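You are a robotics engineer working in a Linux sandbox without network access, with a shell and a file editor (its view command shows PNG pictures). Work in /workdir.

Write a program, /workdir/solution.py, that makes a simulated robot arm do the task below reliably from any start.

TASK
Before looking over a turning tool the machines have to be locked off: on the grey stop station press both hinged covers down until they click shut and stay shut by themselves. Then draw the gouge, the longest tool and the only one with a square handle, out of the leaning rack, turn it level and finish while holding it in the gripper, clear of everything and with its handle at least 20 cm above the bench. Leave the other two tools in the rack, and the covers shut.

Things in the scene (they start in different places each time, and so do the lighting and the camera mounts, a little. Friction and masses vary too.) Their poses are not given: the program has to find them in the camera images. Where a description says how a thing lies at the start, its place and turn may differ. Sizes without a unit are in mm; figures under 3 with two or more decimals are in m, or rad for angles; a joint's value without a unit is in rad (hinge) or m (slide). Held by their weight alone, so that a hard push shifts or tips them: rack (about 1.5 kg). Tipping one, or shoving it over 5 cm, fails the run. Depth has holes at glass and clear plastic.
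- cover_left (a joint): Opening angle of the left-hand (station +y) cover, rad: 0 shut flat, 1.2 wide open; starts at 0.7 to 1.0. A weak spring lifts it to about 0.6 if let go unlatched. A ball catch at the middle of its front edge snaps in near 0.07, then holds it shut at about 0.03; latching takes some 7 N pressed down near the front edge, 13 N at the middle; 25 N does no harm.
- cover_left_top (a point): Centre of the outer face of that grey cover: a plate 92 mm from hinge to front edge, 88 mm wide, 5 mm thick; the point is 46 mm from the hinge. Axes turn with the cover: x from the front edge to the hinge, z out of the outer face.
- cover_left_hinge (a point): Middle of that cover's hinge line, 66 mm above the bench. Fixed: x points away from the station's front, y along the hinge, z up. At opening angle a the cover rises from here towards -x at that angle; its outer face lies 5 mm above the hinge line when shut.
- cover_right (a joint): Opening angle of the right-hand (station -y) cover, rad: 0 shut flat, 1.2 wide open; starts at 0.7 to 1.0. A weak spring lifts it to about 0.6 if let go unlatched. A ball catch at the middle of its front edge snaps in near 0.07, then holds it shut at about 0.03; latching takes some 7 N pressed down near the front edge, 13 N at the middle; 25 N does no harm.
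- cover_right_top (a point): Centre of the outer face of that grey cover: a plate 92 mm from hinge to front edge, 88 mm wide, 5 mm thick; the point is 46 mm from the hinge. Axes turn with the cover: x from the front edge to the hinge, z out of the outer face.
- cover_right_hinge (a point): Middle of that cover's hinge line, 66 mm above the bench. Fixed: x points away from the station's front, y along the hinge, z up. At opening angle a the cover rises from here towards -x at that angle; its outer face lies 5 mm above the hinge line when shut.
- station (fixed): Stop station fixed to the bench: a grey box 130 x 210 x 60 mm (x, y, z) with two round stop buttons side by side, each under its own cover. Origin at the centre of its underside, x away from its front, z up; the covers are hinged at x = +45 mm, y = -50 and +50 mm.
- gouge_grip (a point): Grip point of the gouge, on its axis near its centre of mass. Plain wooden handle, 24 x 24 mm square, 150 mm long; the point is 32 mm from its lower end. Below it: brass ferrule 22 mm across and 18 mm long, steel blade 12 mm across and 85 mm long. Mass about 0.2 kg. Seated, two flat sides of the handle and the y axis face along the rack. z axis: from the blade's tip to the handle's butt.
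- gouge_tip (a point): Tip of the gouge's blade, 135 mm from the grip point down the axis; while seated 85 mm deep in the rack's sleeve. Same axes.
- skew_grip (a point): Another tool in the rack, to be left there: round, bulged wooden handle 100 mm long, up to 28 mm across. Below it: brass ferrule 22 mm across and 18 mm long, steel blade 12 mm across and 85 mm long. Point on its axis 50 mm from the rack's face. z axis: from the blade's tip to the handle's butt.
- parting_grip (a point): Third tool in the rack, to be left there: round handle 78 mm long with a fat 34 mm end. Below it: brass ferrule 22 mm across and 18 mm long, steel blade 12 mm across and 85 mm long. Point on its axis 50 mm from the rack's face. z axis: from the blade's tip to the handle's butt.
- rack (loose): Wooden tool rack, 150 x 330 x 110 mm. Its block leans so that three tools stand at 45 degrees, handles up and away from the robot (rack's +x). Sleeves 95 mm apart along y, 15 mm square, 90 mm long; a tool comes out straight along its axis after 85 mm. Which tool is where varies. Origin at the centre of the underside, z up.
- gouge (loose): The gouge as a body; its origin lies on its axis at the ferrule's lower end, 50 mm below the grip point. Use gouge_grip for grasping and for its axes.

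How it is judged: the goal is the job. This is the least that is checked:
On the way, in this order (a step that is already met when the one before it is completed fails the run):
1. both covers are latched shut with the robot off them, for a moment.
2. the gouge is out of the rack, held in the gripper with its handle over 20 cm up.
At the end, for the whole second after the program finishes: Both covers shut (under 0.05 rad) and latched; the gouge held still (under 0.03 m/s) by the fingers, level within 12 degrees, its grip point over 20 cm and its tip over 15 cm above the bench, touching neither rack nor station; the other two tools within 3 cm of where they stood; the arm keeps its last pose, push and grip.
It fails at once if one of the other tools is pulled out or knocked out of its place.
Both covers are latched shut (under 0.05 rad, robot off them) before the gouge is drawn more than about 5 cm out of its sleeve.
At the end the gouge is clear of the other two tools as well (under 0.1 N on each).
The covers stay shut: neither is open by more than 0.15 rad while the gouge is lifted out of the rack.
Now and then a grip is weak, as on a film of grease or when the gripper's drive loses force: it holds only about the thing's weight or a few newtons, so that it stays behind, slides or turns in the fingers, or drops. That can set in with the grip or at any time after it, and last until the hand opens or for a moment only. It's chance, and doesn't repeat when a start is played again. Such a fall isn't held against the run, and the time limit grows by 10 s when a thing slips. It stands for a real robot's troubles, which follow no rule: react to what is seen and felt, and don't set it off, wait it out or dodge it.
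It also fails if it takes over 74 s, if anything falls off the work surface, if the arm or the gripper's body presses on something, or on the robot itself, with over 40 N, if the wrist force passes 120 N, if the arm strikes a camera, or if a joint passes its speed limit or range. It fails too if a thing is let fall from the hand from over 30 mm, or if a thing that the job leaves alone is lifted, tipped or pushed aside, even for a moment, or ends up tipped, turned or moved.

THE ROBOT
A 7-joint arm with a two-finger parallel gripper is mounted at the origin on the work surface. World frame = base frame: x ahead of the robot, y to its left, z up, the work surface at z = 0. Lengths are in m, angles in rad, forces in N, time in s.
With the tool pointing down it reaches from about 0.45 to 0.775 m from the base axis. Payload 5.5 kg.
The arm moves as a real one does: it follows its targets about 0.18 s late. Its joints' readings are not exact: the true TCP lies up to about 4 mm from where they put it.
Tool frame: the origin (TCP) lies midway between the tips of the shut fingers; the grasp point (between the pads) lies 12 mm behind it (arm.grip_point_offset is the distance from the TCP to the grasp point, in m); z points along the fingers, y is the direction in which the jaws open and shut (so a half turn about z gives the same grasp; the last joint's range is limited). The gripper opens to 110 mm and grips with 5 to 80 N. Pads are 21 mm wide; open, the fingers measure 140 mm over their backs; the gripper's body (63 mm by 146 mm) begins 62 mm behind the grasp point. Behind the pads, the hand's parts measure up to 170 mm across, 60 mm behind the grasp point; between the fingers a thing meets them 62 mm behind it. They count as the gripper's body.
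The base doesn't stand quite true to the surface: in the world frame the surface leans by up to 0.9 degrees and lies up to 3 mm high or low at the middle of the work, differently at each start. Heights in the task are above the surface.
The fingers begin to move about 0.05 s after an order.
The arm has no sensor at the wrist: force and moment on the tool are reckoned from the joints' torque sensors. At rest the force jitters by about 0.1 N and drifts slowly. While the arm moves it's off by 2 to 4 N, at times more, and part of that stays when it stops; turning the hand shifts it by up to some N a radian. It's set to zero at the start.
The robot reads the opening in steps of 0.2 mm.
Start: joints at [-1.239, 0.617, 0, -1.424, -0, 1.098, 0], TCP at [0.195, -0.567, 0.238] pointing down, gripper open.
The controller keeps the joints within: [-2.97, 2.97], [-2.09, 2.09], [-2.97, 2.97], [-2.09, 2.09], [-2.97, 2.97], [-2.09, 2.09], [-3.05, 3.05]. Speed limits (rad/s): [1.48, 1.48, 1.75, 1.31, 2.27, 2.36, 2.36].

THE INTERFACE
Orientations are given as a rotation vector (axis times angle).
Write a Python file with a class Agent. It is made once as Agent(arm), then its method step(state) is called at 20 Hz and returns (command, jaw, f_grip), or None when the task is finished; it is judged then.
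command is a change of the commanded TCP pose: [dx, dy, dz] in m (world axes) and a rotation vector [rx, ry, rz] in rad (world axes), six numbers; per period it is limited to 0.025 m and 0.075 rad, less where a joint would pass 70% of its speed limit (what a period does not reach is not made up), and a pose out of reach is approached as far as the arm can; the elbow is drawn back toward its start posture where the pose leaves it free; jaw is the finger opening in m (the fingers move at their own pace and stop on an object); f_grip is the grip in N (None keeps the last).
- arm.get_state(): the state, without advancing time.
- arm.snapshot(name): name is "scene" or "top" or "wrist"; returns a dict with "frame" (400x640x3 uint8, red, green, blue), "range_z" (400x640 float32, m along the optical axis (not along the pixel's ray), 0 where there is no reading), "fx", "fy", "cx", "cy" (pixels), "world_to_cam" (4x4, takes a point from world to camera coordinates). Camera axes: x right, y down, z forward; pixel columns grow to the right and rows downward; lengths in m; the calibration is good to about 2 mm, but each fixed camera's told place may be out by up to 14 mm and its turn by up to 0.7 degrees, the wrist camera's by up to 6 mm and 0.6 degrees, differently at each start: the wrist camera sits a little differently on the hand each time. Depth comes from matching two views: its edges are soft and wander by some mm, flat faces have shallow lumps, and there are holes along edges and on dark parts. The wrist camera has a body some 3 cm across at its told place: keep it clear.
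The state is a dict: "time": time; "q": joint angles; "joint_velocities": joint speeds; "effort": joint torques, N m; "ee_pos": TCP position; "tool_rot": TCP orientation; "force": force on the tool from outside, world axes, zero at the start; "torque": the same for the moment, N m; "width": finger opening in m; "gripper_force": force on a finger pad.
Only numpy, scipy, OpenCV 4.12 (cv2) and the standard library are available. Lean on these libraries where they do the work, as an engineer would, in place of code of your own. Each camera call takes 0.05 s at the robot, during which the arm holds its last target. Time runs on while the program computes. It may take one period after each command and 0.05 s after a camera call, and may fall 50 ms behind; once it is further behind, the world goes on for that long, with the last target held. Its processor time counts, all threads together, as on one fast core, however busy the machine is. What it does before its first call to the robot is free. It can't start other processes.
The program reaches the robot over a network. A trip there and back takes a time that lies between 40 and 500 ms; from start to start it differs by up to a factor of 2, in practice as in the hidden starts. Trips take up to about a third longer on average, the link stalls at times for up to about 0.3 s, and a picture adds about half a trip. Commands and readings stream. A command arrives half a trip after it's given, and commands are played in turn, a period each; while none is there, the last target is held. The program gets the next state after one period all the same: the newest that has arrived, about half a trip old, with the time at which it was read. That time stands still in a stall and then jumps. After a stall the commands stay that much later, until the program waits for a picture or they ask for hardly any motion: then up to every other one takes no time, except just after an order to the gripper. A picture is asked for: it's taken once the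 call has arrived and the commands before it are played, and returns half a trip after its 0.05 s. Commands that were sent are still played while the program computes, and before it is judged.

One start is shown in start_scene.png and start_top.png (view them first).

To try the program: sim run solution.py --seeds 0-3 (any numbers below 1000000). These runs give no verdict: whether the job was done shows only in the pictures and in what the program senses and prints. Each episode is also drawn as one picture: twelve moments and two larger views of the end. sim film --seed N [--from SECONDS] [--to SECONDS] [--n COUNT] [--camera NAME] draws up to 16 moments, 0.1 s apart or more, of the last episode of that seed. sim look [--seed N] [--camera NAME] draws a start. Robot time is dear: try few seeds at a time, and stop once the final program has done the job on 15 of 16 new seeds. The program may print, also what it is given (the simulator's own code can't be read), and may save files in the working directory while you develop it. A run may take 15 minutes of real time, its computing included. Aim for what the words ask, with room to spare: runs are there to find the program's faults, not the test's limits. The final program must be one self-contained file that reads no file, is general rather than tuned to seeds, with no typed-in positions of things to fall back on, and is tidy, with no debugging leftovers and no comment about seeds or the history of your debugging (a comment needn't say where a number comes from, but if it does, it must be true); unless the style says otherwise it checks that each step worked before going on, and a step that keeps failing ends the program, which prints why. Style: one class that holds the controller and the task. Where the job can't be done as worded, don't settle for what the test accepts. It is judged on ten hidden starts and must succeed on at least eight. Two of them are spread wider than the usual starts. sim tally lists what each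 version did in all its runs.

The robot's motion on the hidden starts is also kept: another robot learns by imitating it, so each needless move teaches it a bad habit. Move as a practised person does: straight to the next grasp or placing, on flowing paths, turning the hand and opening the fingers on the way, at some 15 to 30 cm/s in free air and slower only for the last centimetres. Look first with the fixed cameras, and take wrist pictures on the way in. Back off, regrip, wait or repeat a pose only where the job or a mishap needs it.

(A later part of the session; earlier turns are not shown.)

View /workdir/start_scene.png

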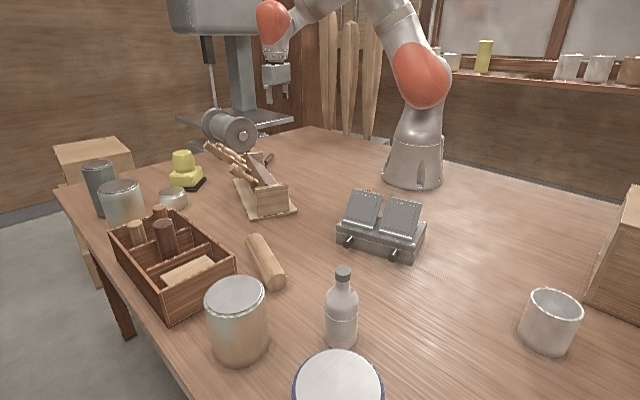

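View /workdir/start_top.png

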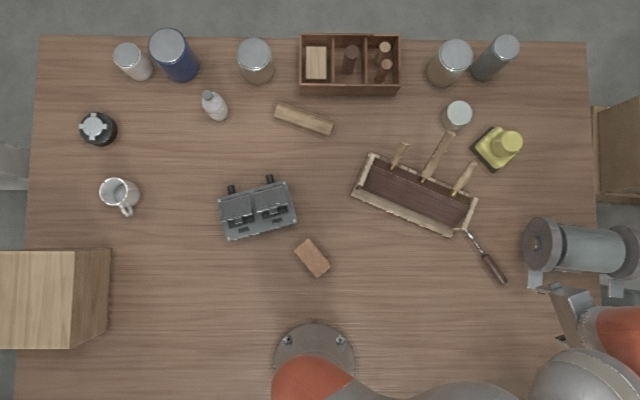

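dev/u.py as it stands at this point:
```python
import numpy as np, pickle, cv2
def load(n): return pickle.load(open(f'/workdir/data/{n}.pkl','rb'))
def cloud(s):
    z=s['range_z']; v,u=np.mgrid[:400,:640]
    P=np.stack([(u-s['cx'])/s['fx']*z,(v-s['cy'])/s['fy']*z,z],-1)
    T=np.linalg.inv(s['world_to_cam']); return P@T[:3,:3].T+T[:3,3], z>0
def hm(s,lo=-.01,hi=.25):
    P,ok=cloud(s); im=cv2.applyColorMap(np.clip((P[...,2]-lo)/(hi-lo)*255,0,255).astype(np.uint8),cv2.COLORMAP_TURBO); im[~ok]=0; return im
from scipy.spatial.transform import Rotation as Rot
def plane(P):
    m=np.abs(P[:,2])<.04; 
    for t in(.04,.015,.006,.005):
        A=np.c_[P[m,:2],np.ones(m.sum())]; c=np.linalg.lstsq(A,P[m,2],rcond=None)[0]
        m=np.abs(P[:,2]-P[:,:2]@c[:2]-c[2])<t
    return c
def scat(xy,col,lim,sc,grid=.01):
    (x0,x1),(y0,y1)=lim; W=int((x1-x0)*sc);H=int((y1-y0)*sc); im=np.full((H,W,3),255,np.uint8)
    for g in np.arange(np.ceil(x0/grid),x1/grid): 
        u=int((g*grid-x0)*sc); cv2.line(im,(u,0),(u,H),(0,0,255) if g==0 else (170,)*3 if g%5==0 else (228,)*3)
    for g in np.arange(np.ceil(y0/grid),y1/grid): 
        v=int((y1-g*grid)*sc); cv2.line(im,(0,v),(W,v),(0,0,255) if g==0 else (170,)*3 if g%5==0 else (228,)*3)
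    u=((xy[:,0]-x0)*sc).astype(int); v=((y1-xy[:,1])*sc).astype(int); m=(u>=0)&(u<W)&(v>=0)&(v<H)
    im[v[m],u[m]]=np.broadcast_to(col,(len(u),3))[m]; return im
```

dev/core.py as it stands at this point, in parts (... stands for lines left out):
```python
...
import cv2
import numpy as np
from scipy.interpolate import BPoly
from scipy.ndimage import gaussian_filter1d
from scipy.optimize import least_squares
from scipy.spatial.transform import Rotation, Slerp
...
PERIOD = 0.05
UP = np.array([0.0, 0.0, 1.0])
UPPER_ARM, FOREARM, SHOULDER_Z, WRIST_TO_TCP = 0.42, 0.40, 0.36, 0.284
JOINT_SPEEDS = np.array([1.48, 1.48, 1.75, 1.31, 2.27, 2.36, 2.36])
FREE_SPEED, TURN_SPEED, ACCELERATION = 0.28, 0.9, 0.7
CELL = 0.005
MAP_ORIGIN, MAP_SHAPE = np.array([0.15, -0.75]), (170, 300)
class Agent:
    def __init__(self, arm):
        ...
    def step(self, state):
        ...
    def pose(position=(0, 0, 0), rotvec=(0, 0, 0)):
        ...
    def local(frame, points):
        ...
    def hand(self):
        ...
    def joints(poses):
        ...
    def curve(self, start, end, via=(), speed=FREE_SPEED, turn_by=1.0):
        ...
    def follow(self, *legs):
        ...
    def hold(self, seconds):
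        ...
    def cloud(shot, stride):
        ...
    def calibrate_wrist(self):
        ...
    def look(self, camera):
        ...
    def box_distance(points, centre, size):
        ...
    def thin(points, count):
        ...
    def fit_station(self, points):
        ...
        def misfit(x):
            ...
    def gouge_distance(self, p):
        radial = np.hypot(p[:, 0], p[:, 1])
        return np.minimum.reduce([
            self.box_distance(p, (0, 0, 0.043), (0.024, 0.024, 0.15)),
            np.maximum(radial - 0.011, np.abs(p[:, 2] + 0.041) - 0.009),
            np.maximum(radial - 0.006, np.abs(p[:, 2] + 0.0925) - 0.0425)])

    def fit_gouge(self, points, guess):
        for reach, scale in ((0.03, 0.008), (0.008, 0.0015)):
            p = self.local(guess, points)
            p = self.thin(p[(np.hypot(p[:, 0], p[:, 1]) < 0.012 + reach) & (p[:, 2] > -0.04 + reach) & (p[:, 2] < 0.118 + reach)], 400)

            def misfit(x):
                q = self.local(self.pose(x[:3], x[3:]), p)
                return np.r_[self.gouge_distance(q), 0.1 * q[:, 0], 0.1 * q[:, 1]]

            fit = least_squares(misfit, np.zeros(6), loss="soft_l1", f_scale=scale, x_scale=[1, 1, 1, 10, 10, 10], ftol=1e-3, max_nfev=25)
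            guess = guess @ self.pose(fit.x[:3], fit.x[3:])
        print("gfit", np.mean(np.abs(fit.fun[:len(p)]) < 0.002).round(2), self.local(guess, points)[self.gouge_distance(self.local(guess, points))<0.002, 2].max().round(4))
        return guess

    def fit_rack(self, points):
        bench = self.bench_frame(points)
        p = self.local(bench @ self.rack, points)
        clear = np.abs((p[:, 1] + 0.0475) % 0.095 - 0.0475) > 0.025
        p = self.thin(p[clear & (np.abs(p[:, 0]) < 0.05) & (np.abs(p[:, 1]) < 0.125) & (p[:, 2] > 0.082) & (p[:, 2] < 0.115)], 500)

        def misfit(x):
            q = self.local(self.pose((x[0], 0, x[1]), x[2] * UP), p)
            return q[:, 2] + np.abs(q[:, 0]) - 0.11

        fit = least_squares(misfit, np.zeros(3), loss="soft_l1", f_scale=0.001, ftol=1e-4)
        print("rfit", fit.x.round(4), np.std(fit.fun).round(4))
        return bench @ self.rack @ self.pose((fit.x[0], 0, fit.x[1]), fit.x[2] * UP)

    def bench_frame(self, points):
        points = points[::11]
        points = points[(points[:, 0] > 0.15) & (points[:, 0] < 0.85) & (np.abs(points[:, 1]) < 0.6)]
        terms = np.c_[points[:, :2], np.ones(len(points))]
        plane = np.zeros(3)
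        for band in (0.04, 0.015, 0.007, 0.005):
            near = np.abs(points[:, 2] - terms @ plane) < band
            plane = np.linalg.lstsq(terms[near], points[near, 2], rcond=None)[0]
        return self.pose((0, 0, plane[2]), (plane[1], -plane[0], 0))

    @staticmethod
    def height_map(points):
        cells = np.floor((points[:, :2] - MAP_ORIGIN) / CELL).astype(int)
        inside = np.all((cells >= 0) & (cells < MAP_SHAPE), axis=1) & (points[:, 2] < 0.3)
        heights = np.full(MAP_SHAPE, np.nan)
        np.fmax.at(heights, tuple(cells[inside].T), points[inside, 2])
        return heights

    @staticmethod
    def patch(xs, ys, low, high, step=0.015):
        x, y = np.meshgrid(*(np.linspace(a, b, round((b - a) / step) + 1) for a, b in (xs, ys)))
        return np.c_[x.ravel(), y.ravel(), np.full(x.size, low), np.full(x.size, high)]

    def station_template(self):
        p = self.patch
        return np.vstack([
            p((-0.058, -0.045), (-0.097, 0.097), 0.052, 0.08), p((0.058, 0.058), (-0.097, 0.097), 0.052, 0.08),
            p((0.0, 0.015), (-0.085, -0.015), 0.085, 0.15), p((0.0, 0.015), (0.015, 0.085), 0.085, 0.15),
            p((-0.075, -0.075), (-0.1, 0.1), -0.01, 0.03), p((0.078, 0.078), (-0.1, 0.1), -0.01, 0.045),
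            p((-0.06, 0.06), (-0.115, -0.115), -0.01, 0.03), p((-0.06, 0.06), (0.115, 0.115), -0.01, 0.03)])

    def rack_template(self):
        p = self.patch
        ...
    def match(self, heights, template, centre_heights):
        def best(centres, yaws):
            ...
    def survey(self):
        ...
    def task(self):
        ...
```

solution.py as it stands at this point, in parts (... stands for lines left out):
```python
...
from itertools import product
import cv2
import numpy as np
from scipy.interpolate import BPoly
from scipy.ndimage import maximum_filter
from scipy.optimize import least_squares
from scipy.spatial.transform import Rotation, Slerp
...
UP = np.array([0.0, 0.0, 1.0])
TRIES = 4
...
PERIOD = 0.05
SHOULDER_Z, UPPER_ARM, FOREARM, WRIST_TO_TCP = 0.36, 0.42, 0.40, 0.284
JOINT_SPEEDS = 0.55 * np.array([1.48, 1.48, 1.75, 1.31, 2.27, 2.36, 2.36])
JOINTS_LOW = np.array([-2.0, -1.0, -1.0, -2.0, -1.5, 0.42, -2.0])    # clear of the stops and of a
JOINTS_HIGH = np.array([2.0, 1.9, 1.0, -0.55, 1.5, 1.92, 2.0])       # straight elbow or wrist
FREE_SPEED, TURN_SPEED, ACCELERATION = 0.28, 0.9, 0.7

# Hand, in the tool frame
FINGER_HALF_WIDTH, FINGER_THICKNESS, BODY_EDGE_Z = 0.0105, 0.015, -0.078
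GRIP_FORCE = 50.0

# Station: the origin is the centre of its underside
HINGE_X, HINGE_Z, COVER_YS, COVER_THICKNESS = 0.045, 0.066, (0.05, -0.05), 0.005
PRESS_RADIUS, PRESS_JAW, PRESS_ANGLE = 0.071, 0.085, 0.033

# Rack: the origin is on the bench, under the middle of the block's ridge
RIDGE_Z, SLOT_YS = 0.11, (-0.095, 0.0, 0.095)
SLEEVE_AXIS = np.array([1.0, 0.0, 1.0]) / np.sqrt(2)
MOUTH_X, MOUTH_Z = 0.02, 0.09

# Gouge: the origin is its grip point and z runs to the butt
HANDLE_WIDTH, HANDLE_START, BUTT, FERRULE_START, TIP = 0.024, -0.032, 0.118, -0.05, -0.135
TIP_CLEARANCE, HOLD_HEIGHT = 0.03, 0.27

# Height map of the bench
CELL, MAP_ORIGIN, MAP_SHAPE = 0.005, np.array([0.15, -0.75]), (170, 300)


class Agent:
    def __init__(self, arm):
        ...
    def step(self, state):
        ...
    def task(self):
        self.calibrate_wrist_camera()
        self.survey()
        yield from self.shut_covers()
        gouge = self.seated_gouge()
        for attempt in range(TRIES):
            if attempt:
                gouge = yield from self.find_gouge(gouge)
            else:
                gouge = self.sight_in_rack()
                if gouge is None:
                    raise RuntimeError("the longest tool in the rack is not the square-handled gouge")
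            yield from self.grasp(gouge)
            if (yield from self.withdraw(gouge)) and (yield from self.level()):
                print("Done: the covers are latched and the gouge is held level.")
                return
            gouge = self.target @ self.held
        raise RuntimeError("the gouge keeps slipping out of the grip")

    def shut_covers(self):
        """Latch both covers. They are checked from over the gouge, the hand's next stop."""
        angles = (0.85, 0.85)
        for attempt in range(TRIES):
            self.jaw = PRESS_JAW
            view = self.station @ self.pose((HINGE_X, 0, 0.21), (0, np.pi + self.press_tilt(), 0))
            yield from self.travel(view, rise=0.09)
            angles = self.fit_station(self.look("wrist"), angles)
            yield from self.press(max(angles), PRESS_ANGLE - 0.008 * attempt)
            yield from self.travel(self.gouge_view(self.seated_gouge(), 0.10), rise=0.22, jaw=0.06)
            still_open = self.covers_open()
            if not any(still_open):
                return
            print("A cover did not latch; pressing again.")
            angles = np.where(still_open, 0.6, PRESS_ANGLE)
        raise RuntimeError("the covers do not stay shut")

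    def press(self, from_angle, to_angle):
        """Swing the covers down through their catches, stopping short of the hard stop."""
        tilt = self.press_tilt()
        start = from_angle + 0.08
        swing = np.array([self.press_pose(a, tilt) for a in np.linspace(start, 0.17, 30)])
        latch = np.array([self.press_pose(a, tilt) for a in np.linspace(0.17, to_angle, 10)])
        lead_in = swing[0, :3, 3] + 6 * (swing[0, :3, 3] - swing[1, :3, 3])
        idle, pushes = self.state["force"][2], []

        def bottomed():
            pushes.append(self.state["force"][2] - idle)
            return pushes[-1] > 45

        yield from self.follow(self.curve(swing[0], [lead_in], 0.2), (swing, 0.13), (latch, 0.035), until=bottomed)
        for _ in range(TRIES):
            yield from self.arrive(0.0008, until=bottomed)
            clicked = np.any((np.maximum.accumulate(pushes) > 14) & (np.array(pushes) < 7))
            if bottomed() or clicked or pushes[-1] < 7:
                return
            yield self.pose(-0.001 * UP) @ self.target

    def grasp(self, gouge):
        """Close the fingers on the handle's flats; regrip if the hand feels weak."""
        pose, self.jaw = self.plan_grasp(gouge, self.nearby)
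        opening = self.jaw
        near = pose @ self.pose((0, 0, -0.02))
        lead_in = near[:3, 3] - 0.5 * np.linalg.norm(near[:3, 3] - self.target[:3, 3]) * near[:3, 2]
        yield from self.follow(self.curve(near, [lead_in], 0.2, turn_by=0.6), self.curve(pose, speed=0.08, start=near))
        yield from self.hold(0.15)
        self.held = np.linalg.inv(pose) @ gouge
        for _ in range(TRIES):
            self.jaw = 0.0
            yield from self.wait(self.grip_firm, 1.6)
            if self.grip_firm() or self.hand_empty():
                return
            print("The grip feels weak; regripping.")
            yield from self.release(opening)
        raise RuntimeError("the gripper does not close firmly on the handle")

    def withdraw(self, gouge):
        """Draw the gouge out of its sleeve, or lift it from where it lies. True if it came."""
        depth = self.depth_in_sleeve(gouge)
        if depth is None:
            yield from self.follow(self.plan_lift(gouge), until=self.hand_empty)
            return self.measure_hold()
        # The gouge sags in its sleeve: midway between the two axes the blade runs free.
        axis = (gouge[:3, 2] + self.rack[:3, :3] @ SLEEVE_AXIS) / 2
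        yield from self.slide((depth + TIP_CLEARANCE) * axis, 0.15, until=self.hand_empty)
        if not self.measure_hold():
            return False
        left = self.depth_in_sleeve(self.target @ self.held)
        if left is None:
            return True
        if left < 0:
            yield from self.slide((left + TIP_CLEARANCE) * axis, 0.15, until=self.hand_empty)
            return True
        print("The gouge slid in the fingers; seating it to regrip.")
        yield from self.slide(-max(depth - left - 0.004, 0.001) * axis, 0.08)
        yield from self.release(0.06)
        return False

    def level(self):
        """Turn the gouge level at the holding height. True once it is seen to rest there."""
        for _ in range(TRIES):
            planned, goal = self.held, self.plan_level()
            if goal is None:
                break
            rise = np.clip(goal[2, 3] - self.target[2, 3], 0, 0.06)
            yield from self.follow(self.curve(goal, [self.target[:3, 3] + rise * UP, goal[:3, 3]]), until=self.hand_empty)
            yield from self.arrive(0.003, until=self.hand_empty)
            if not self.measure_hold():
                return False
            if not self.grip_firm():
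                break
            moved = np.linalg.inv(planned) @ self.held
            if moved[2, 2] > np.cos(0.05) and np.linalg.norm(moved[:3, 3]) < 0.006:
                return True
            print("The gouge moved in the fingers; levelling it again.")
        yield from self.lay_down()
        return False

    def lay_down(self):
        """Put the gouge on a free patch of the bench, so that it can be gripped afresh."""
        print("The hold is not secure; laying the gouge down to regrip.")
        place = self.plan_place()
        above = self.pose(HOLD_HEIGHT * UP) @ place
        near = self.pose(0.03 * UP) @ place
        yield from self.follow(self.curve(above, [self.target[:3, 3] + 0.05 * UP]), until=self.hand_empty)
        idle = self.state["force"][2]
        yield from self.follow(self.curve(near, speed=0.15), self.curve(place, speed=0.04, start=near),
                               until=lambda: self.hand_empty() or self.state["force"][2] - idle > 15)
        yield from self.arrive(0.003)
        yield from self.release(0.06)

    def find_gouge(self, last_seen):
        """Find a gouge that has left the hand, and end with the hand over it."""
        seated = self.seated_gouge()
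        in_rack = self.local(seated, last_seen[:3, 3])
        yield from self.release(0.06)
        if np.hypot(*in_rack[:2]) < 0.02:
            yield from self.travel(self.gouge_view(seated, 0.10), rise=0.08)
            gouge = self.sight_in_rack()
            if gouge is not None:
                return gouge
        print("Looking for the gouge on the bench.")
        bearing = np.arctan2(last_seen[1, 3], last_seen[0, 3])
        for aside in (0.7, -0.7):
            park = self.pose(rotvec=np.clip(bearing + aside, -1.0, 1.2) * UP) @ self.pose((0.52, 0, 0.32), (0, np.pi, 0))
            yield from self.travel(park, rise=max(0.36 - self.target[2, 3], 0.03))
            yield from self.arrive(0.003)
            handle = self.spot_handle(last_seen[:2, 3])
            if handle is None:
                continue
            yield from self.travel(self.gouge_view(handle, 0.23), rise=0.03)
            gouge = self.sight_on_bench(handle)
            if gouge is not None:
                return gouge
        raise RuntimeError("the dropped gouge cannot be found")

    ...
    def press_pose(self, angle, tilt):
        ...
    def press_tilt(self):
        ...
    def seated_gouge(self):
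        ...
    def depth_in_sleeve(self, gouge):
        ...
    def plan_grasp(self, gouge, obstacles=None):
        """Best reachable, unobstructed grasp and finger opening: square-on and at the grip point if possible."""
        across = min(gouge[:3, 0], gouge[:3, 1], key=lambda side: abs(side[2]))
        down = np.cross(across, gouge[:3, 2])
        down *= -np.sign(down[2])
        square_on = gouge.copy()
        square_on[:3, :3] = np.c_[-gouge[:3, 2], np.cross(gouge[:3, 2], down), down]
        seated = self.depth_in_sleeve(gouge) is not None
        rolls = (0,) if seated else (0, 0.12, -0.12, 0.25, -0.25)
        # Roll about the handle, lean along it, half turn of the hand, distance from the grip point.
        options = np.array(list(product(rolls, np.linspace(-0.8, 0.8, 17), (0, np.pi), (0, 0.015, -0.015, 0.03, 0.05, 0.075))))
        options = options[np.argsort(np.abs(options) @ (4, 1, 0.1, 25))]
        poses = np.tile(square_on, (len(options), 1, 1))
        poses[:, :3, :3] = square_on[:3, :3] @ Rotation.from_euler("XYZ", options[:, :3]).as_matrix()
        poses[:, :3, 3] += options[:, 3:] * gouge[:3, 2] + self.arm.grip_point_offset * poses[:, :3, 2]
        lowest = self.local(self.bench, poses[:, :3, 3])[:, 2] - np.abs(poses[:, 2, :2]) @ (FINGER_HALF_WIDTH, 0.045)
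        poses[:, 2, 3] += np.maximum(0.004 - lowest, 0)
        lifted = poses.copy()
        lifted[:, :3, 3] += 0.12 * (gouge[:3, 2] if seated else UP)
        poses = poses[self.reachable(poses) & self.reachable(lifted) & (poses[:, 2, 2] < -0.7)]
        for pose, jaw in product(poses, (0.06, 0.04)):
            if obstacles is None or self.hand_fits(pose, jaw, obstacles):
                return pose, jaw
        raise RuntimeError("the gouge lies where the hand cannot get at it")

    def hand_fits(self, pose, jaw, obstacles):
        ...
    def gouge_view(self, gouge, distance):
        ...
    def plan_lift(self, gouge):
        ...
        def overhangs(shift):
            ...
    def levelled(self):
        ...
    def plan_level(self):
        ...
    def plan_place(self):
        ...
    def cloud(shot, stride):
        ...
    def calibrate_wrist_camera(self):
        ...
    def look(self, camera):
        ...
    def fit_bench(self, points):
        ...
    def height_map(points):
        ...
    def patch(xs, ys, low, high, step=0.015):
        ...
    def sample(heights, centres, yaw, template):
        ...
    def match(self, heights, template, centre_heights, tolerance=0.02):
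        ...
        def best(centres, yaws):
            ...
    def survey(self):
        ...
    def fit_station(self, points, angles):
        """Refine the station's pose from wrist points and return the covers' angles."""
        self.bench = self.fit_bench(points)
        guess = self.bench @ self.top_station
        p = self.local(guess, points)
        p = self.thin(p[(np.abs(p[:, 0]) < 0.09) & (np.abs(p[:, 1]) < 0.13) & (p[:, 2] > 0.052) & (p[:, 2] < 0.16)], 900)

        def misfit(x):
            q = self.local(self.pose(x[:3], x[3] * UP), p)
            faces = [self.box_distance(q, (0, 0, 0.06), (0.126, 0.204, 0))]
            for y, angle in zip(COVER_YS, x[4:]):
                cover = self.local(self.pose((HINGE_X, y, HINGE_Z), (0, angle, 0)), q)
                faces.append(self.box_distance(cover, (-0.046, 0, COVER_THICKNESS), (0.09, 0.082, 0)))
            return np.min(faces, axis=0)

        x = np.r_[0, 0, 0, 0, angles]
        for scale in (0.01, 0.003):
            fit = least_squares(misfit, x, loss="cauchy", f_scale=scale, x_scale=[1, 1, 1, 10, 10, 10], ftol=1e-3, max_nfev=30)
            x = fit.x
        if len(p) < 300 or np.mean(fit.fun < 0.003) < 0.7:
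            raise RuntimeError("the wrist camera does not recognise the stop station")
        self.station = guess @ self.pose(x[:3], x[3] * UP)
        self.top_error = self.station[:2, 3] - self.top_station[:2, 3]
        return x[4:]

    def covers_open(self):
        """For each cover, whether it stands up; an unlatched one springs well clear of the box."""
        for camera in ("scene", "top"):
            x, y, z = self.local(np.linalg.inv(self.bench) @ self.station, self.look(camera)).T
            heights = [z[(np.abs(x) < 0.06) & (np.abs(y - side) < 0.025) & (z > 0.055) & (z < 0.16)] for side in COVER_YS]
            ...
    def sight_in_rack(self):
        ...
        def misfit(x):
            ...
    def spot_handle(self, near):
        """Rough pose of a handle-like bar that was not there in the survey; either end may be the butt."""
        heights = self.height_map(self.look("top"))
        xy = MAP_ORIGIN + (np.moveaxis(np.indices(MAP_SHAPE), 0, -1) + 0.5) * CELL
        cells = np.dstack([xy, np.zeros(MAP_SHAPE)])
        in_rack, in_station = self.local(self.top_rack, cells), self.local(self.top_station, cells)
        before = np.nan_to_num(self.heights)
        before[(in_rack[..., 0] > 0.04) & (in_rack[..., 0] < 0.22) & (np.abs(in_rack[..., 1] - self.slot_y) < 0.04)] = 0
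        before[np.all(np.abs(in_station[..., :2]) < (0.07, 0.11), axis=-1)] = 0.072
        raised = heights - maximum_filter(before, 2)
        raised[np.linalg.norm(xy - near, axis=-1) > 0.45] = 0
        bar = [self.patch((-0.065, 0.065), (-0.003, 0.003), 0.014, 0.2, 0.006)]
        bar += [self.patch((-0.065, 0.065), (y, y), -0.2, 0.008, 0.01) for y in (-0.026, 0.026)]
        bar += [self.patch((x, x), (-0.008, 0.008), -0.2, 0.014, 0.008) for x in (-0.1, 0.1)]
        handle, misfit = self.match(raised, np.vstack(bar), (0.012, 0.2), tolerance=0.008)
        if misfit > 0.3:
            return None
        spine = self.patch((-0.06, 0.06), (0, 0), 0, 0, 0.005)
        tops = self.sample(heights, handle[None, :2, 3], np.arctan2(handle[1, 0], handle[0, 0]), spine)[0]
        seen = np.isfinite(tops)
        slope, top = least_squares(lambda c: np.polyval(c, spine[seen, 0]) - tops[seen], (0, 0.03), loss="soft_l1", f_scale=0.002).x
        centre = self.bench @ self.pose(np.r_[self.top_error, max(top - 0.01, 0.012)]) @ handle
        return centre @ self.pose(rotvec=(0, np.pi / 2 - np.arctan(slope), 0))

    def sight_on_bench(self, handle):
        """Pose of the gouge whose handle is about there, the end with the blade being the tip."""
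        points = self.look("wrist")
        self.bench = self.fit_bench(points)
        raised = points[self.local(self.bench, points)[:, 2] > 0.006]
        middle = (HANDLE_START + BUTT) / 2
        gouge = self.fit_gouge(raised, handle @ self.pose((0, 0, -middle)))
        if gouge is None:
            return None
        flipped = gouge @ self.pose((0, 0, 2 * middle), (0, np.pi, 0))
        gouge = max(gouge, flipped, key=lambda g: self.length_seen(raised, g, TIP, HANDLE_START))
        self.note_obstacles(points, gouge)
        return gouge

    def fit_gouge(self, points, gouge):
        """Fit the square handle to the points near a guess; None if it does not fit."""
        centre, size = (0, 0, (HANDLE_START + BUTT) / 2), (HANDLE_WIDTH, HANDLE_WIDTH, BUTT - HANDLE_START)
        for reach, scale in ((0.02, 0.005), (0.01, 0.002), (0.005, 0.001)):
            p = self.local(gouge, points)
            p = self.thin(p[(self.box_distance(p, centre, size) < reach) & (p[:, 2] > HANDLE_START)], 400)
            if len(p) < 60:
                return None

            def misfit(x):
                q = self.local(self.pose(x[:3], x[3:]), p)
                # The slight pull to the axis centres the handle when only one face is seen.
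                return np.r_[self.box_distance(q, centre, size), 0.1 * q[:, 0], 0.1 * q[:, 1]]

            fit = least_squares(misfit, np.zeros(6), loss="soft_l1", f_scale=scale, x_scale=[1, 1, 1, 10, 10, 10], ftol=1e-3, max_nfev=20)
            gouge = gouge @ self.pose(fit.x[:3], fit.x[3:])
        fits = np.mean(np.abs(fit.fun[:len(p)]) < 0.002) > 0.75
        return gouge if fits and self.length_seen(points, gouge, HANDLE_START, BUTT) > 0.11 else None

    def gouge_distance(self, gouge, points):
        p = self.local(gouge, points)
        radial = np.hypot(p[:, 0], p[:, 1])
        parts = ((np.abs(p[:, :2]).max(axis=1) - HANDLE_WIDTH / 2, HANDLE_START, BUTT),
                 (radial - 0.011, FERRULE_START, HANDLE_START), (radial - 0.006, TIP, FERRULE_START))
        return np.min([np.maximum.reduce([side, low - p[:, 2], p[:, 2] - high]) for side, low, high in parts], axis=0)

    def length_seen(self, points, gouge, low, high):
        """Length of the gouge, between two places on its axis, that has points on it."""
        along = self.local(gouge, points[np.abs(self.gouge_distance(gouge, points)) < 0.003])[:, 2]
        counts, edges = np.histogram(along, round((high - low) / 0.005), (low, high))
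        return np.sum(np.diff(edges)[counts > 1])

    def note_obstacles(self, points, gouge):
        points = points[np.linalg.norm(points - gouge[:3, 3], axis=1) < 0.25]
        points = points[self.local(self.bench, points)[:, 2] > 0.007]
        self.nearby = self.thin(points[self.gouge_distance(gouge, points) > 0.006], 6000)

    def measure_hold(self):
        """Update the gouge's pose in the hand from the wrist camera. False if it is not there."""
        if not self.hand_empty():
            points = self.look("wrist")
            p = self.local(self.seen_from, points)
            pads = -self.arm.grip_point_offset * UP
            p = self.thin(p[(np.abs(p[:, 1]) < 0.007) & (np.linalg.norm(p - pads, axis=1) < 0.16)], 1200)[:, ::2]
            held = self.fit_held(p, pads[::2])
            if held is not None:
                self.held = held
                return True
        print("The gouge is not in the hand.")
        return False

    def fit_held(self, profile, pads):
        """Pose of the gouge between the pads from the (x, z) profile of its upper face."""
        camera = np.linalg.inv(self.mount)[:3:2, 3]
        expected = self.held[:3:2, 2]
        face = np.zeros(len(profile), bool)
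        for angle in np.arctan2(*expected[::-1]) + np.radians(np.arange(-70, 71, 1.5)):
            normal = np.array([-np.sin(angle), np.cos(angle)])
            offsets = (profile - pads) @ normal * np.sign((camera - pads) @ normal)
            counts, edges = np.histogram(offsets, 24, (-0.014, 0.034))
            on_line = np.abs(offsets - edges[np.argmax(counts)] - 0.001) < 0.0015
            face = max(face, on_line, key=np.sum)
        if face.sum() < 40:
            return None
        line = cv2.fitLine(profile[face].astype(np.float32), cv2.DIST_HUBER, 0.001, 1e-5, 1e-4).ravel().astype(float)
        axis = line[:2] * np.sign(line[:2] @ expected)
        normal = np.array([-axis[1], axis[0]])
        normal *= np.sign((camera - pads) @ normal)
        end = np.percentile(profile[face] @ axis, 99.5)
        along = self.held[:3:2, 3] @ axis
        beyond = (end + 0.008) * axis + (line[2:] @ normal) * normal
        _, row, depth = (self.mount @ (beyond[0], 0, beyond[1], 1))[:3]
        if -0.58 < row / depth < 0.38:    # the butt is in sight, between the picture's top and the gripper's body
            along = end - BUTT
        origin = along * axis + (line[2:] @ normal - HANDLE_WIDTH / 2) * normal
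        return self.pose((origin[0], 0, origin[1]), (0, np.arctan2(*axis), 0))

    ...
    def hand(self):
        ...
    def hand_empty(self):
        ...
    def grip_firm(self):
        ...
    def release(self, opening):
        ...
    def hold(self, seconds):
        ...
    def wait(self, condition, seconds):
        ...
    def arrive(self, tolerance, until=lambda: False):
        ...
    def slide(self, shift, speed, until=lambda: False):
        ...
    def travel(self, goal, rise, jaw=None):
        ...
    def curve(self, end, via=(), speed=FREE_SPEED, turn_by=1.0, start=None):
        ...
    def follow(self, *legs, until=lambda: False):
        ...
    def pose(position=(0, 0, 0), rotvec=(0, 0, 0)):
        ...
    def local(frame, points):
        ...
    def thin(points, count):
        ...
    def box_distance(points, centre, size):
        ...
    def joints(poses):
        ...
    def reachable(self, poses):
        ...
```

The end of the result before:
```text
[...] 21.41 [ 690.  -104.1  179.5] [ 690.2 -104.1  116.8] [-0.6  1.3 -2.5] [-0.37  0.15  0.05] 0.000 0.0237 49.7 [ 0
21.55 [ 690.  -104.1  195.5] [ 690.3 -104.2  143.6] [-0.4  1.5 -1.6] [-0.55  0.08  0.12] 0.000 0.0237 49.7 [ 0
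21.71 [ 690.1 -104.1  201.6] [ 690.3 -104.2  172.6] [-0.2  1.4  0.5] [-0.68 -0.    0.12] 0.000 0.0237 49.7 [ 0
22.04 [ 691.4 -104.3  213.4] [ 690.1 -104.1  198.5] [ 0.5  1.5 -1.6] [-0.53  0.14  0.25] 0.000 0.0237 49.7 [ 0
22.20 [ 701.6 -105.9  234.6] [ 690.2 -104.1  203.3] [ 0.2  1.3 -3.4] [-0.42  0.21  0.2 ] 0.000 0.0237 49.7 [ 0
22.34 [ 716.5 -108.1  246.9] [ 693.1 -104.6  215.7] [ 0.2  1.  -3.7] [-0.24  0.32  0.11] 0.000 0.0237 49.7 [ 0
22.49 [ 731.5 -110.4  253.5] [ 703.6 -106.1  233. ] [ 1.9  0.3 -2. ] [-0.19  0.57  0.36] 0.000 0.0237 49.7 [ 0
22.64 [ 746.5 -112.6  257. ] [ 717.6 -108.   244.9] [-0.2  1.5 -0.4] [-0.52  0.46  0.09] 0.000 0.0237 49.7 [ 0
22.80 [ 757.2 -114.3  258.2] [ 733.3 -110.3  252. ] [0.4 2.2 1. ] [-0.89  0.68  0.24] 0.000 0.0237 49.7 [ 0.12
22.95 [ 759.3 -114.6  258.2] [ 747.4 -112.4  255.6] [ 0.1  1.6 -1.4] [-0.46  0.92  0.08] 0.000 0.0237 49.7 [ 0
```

```bash
cd /workdir; export OPENBLAS_NUM_THREADS=1; python3 - <<'E'
s=open('solution.py').read()
def R(a,b):
    global s
    assert s.count(a)==1,a
    s=s.replace(a,b)
R('''        for _ in range(TRIES):
            yield from self.arrive(0.0008, until=bottomed)
            clicked = np.any((np.maximum.accumulate(pushes) > 14) & (np.array(pushes) < 7))
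            if bottomed() or clicked or pushes[-1] < 7:
                return
            yield self.pose(-0.001 * UP) @ self.target
''','''        yield from self.arrive(0.0008, until=bottomed)
        for _ in range(2):
            clicked = np.any(np.maximum.accumulate(pushes) - pushes > 10)
            if bottomed() or clicked or pushes[-1] < 12:
                return
            yield self.pose(-0.0007 * UP) @ self.target
            yield from self.arrive(0.0002, until=bottomed)
''')
R('''        guess = self.bench @ self.top_station
        p = self.local(guess, points)
        p = self.thin(p[(np.abs(p[:, 0]) < 0.09) & (np.abs(p[:, 1]) < 0.13) & (p[:, 2] > 0.052) & (p[:, 2] < 0.16)], 900)

        def misfit(x):
''','''        station = self.bench @ self.top_station

        def misfit(x, p):
''')
R('''        x = np.r_[0, 0, 0, 0, angles]
        for scale in (0.01, 0.003):
            fit = least_squares(misfit, x, loss="cauchy", f_scale=scale, x_scale=[1, 1, 1, 10, 10, 10], ftol=1e-3, max_nfev=30)
            x = fit.x
        if len(p) < 300 or np.mean(fit.fun < 0.003) < 0.7:
            raise RuntimeError("the wrist camera does not recognise the stop station")
        self.station = guess @ self.pose(x[:3], x[3] * UP)
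        self.top_error = self.station[:2, 3] - self.top_station[:2, 3]
        return x[4:]
''','''        for reach, scale in ((0.03, 0.01), (0.012, 0.003)):
            p = self.local(station, points)
            p = self.thin(p[np.all(np.abs(p[:, :2]) < np.add(STATION_HALF, reach), axis=1) & (p[:, 2] > 0.052) & (p[:, 2] < 0.16)], 900)
            fit = least_squares(misfit, np.r_[0, 0, 0, 0, angles], args=(p,), loss="cauchy", f_scale=scale,
                                x_scale=[1, 1, 1, 10, 10, 10], ftol=1e-3, max_nfev=30)
            station, angles = station @ self.pose(fit.x[:3], fit.x[3] * UP), fit.x[4:]
        if np.sum(fit.fun < 0.003) < 600:
            raise RuntimeError("the wrist camera does not recognise the stop station")
        self.station = station
        self.top_error = station[:2, 3] - self.top_station[:2, 3]
        return angles
''')
R("HINGE_X, HINGE_Z, COVER_YS,","STATION_HALF = (0.065, 0.105)\nHINGE_X, HINGE_Z, COVER_YS,")
R("< (0.07, 0.11), axis=-1)]","< np.add(STATION_HALF, CELL), axis=-1)]")
R('''        end = np.percentile(profile[face] @ axis, 99.5)
''','''        stations = np.sort(profile[face] @ axis)
        end = max(np.split(stations, np.flatnonzero(np.diff(stations) > 0.01) + 1), key=len)[-1]
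'''.replace('stations','places'))
R("0.16)], 1200)[:, ::2]","0.16)], 2500)[:, ::2]")
R("np.linalg.norm(moved[:3, 3]) < 0.006","np.linalg.norm(moved[:3, 3]) < 0.008")
R('''        seated = self.seated_gouge()
        in_rack = self.local(seated, last_seen[:3, 3])
        yield from self.release(0.06)
        if np.hypot(*in_rack[:2]) < 0.02:
            yield from self.travel(self.gouge_view(seated, 0.10), rise=0.08)
            gouge = self.sight_in_rack()
            if gouge is not None:
                return gouge
''','''        yield from self.release(GRASP_JAW)
        seated, gouge = self.seated_gouge(), None
        if np.hypot(*self.local(seated, last_seen[:3, 3])[:2]) < 0.02:
            yield from self.travel(self.gouge_view(seated, RACK_VIEW), rise=0.08)
            gouge = self.sight_in_rack()
        elif last_seen[2, 3] < 0.05:
            handle = last_seen @ self.pose((0, 0, HANDLE_MIDDLE))
            yield from self.travel(self.gouge_view(handle, BENCH_VIEW), rise=0.15)
            gouge = self.sight_on_bench(handle)
        if gouge is not None:
            return gouge
''')
R('''        middle = (HANDLE_START + BUTT) / 2
''','')
R("(0, 0, -middle)","(0, 0, -HANDLE_MIDDLE)"); R("2 * middle","2 * HANDLE_MIDDLE"); R("(0, 0, (HANDLE_START + BUTT) / 2)","(0, 0, HANDLE_MIDDLE)")
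R("TIP_CLEARANCE, HOLD_HEIGHT = 0.03, 0.27","HANDLE_MIDDLE = (HANDLE_START + BUTT) / 2\nTIP_CLEARANCE, HOLD_HEIGHT = 0.03, 0.27\nRACK_VIEW, BENCH_VIEW = 0.10, 0.23    # how far short of the grasp the wrist picture is taken")
R("GRIP_FORCE = 50.0","GRIP_FORCE, GRASP_JAW, NARROW_JAW = 50.0, 0.06, 0.04")
R("self.seated_gouge(), 0.10), rise=0.22, jaw=0.06","self.seated_gouge(), RACK_VIEW), rise=0.22, jaw=GRASP_JAW")
R("(handle, 0.23)","(handle, BENCH_VIEW)"); R("(0.06, 0.04)","(GRASP_JAW, NARROW_JAW)")
s=s.replace("self.release(0.06)","self.release(GRASP_JAW)")
R('''        gouge = self.seated_gouge()
        for attempt in range(TRIES):
            if attempt:
                gouge = yield from self.find_gouge(gouge)
            else:
                gouge = self.sight_in_rack()
                if gouge is None:
                    raise RuntimeError("the longest tool in the rack is not the square-handled gouge")
''','''        gouge = self.sight_in_rack()
        if gouge is None:
            raise RuntimeError("the wrist camera finds no square handle on the longest tool")
        for attempt in range(TRIES):
            if attempt:
                gouge = yield from self.find_gouge(self.target @ self.held)
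''')
R('''            gouge = self.target @ self.held
        raise''','''        raise''')
open('solution.py','w').write(s)
E
cd dev; cat > t6.py <<'E'
import sys,glob,os; sys.path.insert(0,'..')
from u import *
import solution as S, time
class A:
    grip_point_offset=.0125
    def snapshot(s,n): return s.s
ar=A(); rng=np.random.default_rng(0)
for f in sorted(glob.glob('../data/r*.pkl'),key=os.path.getmtime)[5:]:
    d=pickle.load(open(f,'rb')); sh=d['shots']; a=S.Agent(ar)
    if [s[0] for s in sh[:5]]!=['wrist','top','wrist','scene','wrist'] or sh[4][2]['time']!=sh[3][2]['time']: continue
    def use(i): a.state=sh[i][2]; ar.s=sh[i][1]
    use(0); a.calibrate_wrist_camera(); use(1); a.survey(); use(2); P=a.look('wrist'); a.fit_station(P,(.85,.85)); st=a.station.copy(); te=a.top_error.copy()
    flat=a.press_pose(0,a.press_tilt())[2,3]
    L=[((l[0]['ee_pos'][2]-flat)*1e3,l[0]['force'][2]) for l in d['log'] if l[0]['time']<8]; L=np.array(L); L=L[:np.argmin(L[:,0])+1]; L=L[L[:,0]<16]
    hi=np.flatnonzero(L[:,1]>13); 
    cross=lambda i:np.interp(13,sorted(L[i:i+2,1]),L[i:i+2,0][np.argsort(L[i:i+2,1])])
    ts=a.top_station; es=[]
    for k in range(6):
        a.top_station=a.pose(np.r_[te+rng.choice([-.028,.028],2),0])@ts@a.pose(rotvec=rng.choice([-.06,.06])*S.UP)
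        try: a.fit_station(P,(.85,.85)); es.append(np.abs(a.station[:3,3]-st[:3,3]))
        except RuntimeError: es.append([1,1,1])
    a.top_station=ts; a.fit_station(P,(.85,.85)); use(3); a.local(np.linalg.inv(a.bench)@a.station,a.look('scene'))
    x,y,z=a.local(np.linalg.inv(a.bench)@a.station,a.look('scene')).T; H=[z[(abs(x)<.06)&(abs(y-c)<.025)&(z>.055)&(z<.16)] for c in S.COVER_YS]
    use(4); y0=a.slot_y; g=a.sight_in_rack(); dy=a.slot_y-y0; eg=[]
    for k in range(4):
        a.slot_y=y0; a.top_error=te+rng.choice([-.012,.012],2); g2=a.sight_in_rack(); eg.append(1 if g2 is None else np.linalg.norm(g2[:3,3]-g[:3,3]))
    print(f[-11:-4],'catch',np.round([cross(hi[0]-1),cross(hi[-1])],1) if len(hi) else None,'low %.1f'%L[-1,0],'toperr',(te*1e3).round(),'st',(np.max(es,0)*1e3).round(1),'dy %.1f g %.1f'%(dy*1e3,max(eg)*1e3),[(len(h),round(float(np.mean(h>.095)),2)) for h in H])
E
python3 t6.py
```

```text
r752454 catch [10.   6.1] low 3.0 toperr [-11. -21.] st [0. 0. 0.] dy 8.6 g 1000.0 [(176, 0.0), (144, 0.0)]
r755895 catch [11.6  7.8] low 3.0 toperr [ -5. -16.] st [0.1 0.1 0. ] dy 7.6 g 1000.0 [(189, 0.0), (168, 0.0)]
r759458 catch [10.   6.6] low 2.7 toperr [-3. -4.] st [0.  0.1 0. ] dy 2.4 g 1000.0 [(170, 0.0), (119, 0.0)]
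r759790 catch [11.2  7. ] low 2.4 toperr [ 14. -10.] st [0.  0.1 0. ] dy 0.9 g 1000.0 [(134, 0.0), (110, 0.0)]
r862143 catch [9.4 5.7] low 3.0 toperr [-8. -0.] st [0.  0.1 0. ] dy 0.1 g 1.2 [(199, 0.0), (156, 0.0)]
r874219 catch [11.1  7.3] low 2.8 toperr [3. 2.] st [0. 0. 0.] dy -1.7 g 1000.0 [(194, 0.0), (140, 0.0)]
r876550 catch [9.5 6.4] low 3.0 toperr [-20. -16.] st [0.1 0.2 0. ] dy -3.0 g 1000.0 [(189, 0.0), (163, 0.0)]
r880509 catch [9.2 5.9] low 2.9 toperr [0. 8.] st [0.  0.1 0. ] dy 0.9 g 2.3 [(188, 0.0), (147, 0.0)]
r059369 catch [9.7 6.3] low 2.9 toperr [-16. -20.] st [0.  0.1 0. ] dy 5.1 g 1000.0 [(190, 0.0), (165, 0.0)]
r122596 catch [10.5  6.7] low 2.8 toperr [  9. -22.] st [0. 0. 0.] dy 4.7 g 1000.0 [(214, 0.0), (170, 0.0)]
r135991 catch [10.5  6.6] low 2.9 toperr [-9.  0.] st [0.  0.1 0. ] dy 2.3 g 1000.0 [(216, 0.0), (176, 0.0)]
r154064 catch [10.5  6.5] low 2.9 toperr [ 12. -12.] st [0.1 0.2 0. ] dy 10.1 g 1000.0 [(120, 0.0), (103, 0.0)]
```

```bash
cd /workdir; export OPENBLAS_NUM_THREADS=1; python3 - <<'E'
s=open('solution.py').read()
def R(a,b):
    global s
    assert s.count(a)==1,a
    s=s.replace(a,b)
R("0.0105, 0.015, -0.078","0.0105, 0.015, -0.0788")
R('''        for reach, scale in ((0.02, 0.005), (0.01, 0.002), (0.005, 0.001)):
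''','''        # The first round only shifts the guess; a handle seen off-centre would otherwise roll over.
        for reach, scale, turning in ((0.025, 0.005, 0), (0.01, 0.002, 1), (0.005, 0.001, 1)):
''')
R("q = self.local(self.pose(x[:3], x[3:]), p)","q = self.local(self.pose(x[:3], turning * x[3:]), p)")
R("gouge @ self.pose(fit.x[:3], fit.x[3:])","gouge @ self.pose(fit.x[:3], turning * fit.x[3:])")
open('solution.py','w').write(s)
E
cd dev; sed -i 's/range(6)/range(0)/; s/(np.max(es,0)\*1e3).round(1)/0/; s/\[-.012,.012\]/[-.018,.018]/; s/range(4)/range(8)/' t6.py; python3 t6.py
cat > t7.py <<'E'
import sys; sys.path.insert(0,'..')
from u import *
import solution as S, time
class A:
    grip_point_offset=.0125
    def snapshot(s,n): return s.s
rng=np.random.default_rng(0)
for n in ('r876550','r880509','r059369','r135991','r154064'):
    ar=A(); d=load(n); sh=d['shots']; a=S.Agent(ar)
    def use(i): a.state=sh[i][2]; ar.s=sh[i][1]
    use(0); a.calibrate_wrist_camera(); use(1); a.survey(); use(2); a.fit_station(a.look('wrist'),(.85,.85)); use(4); g=a.sight_in_rack()
    k=[i for i,s in enumerate(sh) if s[0]=='top'][1]
    use(k); h=a.spot_handle(g[:2,3]); use(k+1); g=a.sight_on_bench(h); es=[]
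    for i in range(10):
        g2=a.sight_on_bench(a.pose(np.r_[rng.uniform(-.014,.014,2),0])@h@a.pose(rotvec=(rng.uniform(-.1,.1),np.pi*(i%2),0)))
        es.append(-1 if g2 is None else round(float(np.linalg.norm(g2[:3,3]-g[:3,3])*1e3),1))
    print(n,(a.local(g,h[:3,3])*1e3).round(),es)
E
python3 t7.py
```

```text
r752454 catch [9.2 5.3] low 2.2 toperr [-11. -21.] st 0 dy 8.6 g 1000.0 [(176, 0.0), (144, 0.0)]
r755895 catch [10.8  7. ] low 2.2 toperr [ -5. -16.] st 0 dy 7.6 g 1000.0 [(189, 0.0), (168, 0.0)]
r759458 catch [9.2 5.8] low 1.9 toperr [-3. -4.] st 0 dy 2.4 g 1000.0 [(170, 0.0), (119, 0.0)]
r759790 catch [10.5  6.2] low 1.6 toperr [ 14. -10.] st 0 dy 0.8 g 1000.0 [(134, 0.0), (110, 0.0)]
r862143 catch [8.6 4.9] low 2.2 toperr [-8. -0.] st 0 dy 1.1 g 1000.0 [(199, 0.0), (156, 0.0)]
r874219 catch [10.3  6.5] low 2.0 toperr [3. 2.] st 0 dy -2.6 g 1000.0 [(194, 0.0), (140, 0.0)]
r876550 catch [8.7 5.6] low 2.2 toperr [-20. -16.] st 0 dy -3.0 g 1000.0 [(189, 0.0), (163, 0.0)]
r880509 catch [8.4 5.1] low 2.1 toperr [0. 8.] st 0 dy -2.6 g 1000.0 [(188, 0.0), (147, 0.0)]
r059369 catch [8.9 5.5] low 2.1 toperr [-16. -20.] st 0 dy 4.6 g 1000.0 [(190, 0.0), (165, 0.0)]
r122596 catch [9.7 5.9] low 2.0 toperr [  9. -22.] st 0 dy 4.4 g 1000.0 [(214, 0.0), (170, 0.0)]
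r135991 catch [9.7 5.8] low 2.1 toperr [-9.  0.] st 0 dy 2.3 g 1000.0 [(216, 0.0), (176, 0.0)]
r154064 catch [9.7 5.7] low 2.1 toperr [ 12. -12.] st 0 dy 9.2 g 1000.0 [(120, 0.0), (103, 0.0)]
r876550 [-5. -4. 32.] [6.0, 45.9, 4.9, 28.8, 10.5, 42.3, 2.2, 41.5, 7.8, 26.7]
r880509 [-2. -1. 33.] [2.7, 12.8, 3.8, 22.1, 0.3, 10.7, 3.8, 26.2, 0.6, 10.2]
r059369 [-10.  -7.  38.] [1.5, 21.1, 5.8, 34.6, 5.6, 26.6, 24.6, 24.5, 3.1, 16.7]
r135991 [-5. -1. 39.] [23.9, 78.7, 0.3, 10.9, 23.8, 12.4, 2.0, 24.3, 0.1, 24.5]
r154064 [-2. -7. 43.] [1.7, 10.6, 16.5, 16.8, 10.9, 14.8, 15.9, 13.1, 1.9, 10.6]
```

```bash
cd /workdir; export OPENBLAS_NUM_THREADS=1; python3 - <<'E'
s=open('solution.py').read()
i=s.index('    def fit_gouge'); j=s.index('    def gouge_distance')
s=s[:i]+'''    def fit_gouge(self, points, guess):
        """Gouge pose from the flat upper face of a handle near the guess; None if there is none."""
        p = self.local(guess, points)
        points = points[(np.hypot(p[:, 0], p[:, 1]) < 0.05) & (np.abs(p[:, 2] - HANDLE_MIDDLE) < 0.11)]
        if len(points) < 100:
            return None
        some = self.thin(points, 500)
        a, b, c = np.random.default_rng(0).choice(some, (3, 600))
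        normals = np.cross(b - a, c - a)
        normals /= np.linalg.norm(normals, axis=1, keepdims=True) + 1e-12
        likely = (np.abs(normals @ guess[:3, 2]) < 0.26) & (np.abs(normals[:, 2]) > 0.45)
        a, normals = a[likely], normals[likely]
        support = np.sum(np.abs(some @ normals.T - np.sum(a * normals, axis=1)) < 0.0015, axis=0)
        for k in np.argsort(-support)[:30:3]:
            gouge = self.handle_in_plane(points, a[k], normals[k], guess[:3, 2])
            if gouge is not None:
                return gouge
        return None

    @staticmethod
    def handle_in_plane(points, centre, normal, axis):
        """Gouge pose if the points in a plane form a strip the size of the handle's face."""
        for _ in range(2):
            axis = axis - (axis @ normal) * normal
            axis /= np.linalg.norm(axis)
            frame = np.c_[axis, np.cross(normal, axis), normal]
            p = (points - centre) @ frame
            flat = np.abs(p[:, 2]) < 0.002
            pixels = (np.round(1000 * p[flat, :2]).astype(int) + (250, 120)).clip(0, (499, 239))
            image = np.zeros((240, 500), np.uint8)    # one pixel to the millimetre
            image[pixels[:, 1], pixels[:, 0]] = 1
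            image = cv2.morphologyEx(image, cv2.MORPH_CLOSE, np.ones((7, 7), np.uint8))
            image = cv2.morphologyEx(image, cv2.MORPH_OPEN, np.ones((13, 13), np.uint8))    # drops the round ferrule
            count, labels, stats, _ = cv2.connectedComponentsWithStats(image)
            if count < 2:
                return None
            strip = labels == 1 + np.argmax(stats[1:, cv2.CC_STAT_AREA])
            face = points[flat][strip[pixels[:, 1], pixels[:, 0]]]
            cells = (np.argwhere(strip)[:, ::-1] - (250, 120)) / 1000
            spread, directions = np.linalg.eigh(np.cov(cells.T))
            width, length = np.sqrt(12 * spread)
            axis = frame[:, :2] @ directions[:, 1] * np.sign(directions[0, 1])
            centre = centre + frame[:, :2] @ cells.mean(axis=0)
            normal = np.linalg.eigh(np.cov(face.T))[1][:, 0]
            normal *= np.sign(normal[2])
            centre += ((face.mean(axis=0) - centre) @ normal) * normal
        if not (0.015 < width < 0.029 and 0.115 < length < 0.17):
            return None
        across = np.cross(normal, axis)
        across /= np.linalg.norm(across)
        gouge = np.eye(4)
        gouge[:3, :3] = np.c_[-normal, across, np.cross(across, normal)]
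        gouge[:3, 3] = centre - HANDLE_WIDTH / 2 * normal - HANDLE_MIDDLE * gouge[:3, 2]
        return gouge

'''+s[j:]
def R(a,b):
    global s
    assert s.count(a)==1,a
    s=s.replace(a,b)
R('''self.length_seen(raised, g, TIP, HANDLE_START))
''','''self.blade_seen(raised, g))
        if self.blade_seen(raised, gouge) < 0.015:
            return None
''')
i=s.index('    def length_seen'); j=s.index('    def note_obstacles')
s=s[:i]+'''    def blade_seen(self, points, gouge):
        """Length of the ferrule and blade that has points on it."""
        along = self.local(gouge, points[np.abs(self.gouge_distance(gouge, points)) < 0.003])[:, 2]
        counts, edges = np.histogram(along, 20, (TIP, HANDLE_START))
        return np.sum(np.diff(edges)[counts > 1])

'''+s[j:]
open('solution.py','w').write(s)
E
cd dev; sed -i "s/print(f\[-11:-4\],/print(f[-11:-4],np.round(a.local(a.rack,g[:3,3])[::2]*1e3,1),Rot.from_matrix(a.rack[:3,:3].T@g[:3,:3]).as_euler('XYZ',degrees=True).round(1),round(np.linalg.det(g),3),/" t6.py; python3 t6.py | sed 's/catch.*st 0//'; python3 t7.py; python3 t3.py | tail -16
```

```text
r752454 [ 57.5 125.9] [ 0.4 47.9 -0.6] 1.0  dy 8.0 g 1000.0 [(176, 0.0), (144, 0.0)]
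r755895 [ 59.3 127.7] [ 0.5 47.8 -0.7] 1.0  dy 7.8 g 1000.0 [(189, 0.0), (168, 0.0)]
r759458 [ 59.3 128.1] [ 0.4 47.8  0.1] 1.0  dy 3.1 g 1000.0 [(170, 0.0), (119, 0.0)]
r759790 [ 59.9 127.9] [-0.3 48.  -0.1] 1.0  dy 0.6 g 1000.0 [(134, 0.0), (110, 0.0)]
r862143 [ 58.8 127.1] [ 0.5 47.7  0.2] 1.0  dy 2.2 g 1000.0 [(199, 0.0), (156, 0.0)]
r874219 [ 59.9 128.7] [-0.2 47.6 -0.1] 1.0  dy -3.0 g 1000.0 [(194, 0.0), (140, 0.0)]
r876550 [ 58.2 126.5] [-0.3 47.9  0.6] 1.0  dy -2.2 g 1000.0 [(189, 0.0), (163, 0.0)]
r880509 [ 60.1 127.2] [ 0.2 47.9 -0.2] 1.0  dy -2.5 g 1000.0 [(188, 0.0), (147, 0.0)]
r059369 [ 58.3 126.4] [-0.1 47.9  0.3] 1.0  dy 5.4 g 1000.0 [(190, 0.0), (165, 0.0)]
r122596 [ 58.7 127.4] [ 0.3 47.7 -0.3] 1.0  dy 3.7 g 1000.0 [(214, 0.0), (170, 0.0)]
r135991 [ 59.  127.8] [-0.3 48.   0.2] 1.0  dy 1.3 g 1000.0 [(216, 0.0), (176, 0.0)]
r154064 [ 59.6 128.7] [ 0.4 47.8  0.3] 1.0  dy 9.9 g 1000.0 [(120, 0.0), (103, 0.0)]
r876550 [-5.  1. 50.] [0.7, 0.1, 0.3, 0.5, 0.2, 0.0, 0.4, 0.3, 0.7, 0.7]
r880509 [-2. -3. 30.] [1.4, 1.2, 1.4, 0.1, 0.9, 1.1, 1.1, 0.9, 0.7, 0.2]
r059369 [-10.  -7.  38.] [0.3, 0.5, 0.6, 0.7, 0.3, 0.1, 0.4, 0.4, 0.3, 0.7]
r135991 [-6. -0. 35.] [0.6, 0.1, 1.1, 0.3, 0.2, 0.4, 0.1, 0.5, 1.7, 0.3]
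r154064 [-2. -8. 42.] [0.5, 0.2, 0.7, 0.3, 0.2, 0.3, 1.1, 0.2, 0.6, 0.3]
[0.84720933 0.77457247]
[np.False_, np.False_]
[np.True_, np.True_]
0.08262170347322931 0.06 0.07159631299999969
[[-0.8882, -0.0031, -0.4594], [-0.0025, -0.0001, -0.0145]]
[[-0.889, -0.0, -0.4578], [-0.0026, 0.0, -0.0143]] 0.06574266299999998
[[-0.8887, -0.0, -0.4586], [-0.0026, 0.0, -0.0142]] 0.06631627600000023
[[-0.8884, -0.0, -0.4591], [-0.0027, 0.0, -0.0142]] 0.06580688399999968
[0.98622886 0.78646829]
[np.False_, np.False_]
[np.True_, np.True_]
0.08042394251308047 0.06 0.04095244700000045
[[-0.8889, 0.0002, -0.4581], [-0.0037, 0.0001, -0.0151]]
[[-0.8871, -0.0, -0.4616], [-0.0037, 0.0, -0.015]] 0.04475687600000011
[[-0.8883, -0.0, -0.4592], [-0.0037, 0.0, -0.0151]] 0.037772863999999906
[[-0.8886, -0.0, -0.4587], [-0.0037, 0.0, -0.015]] 0.026962899000000817
```

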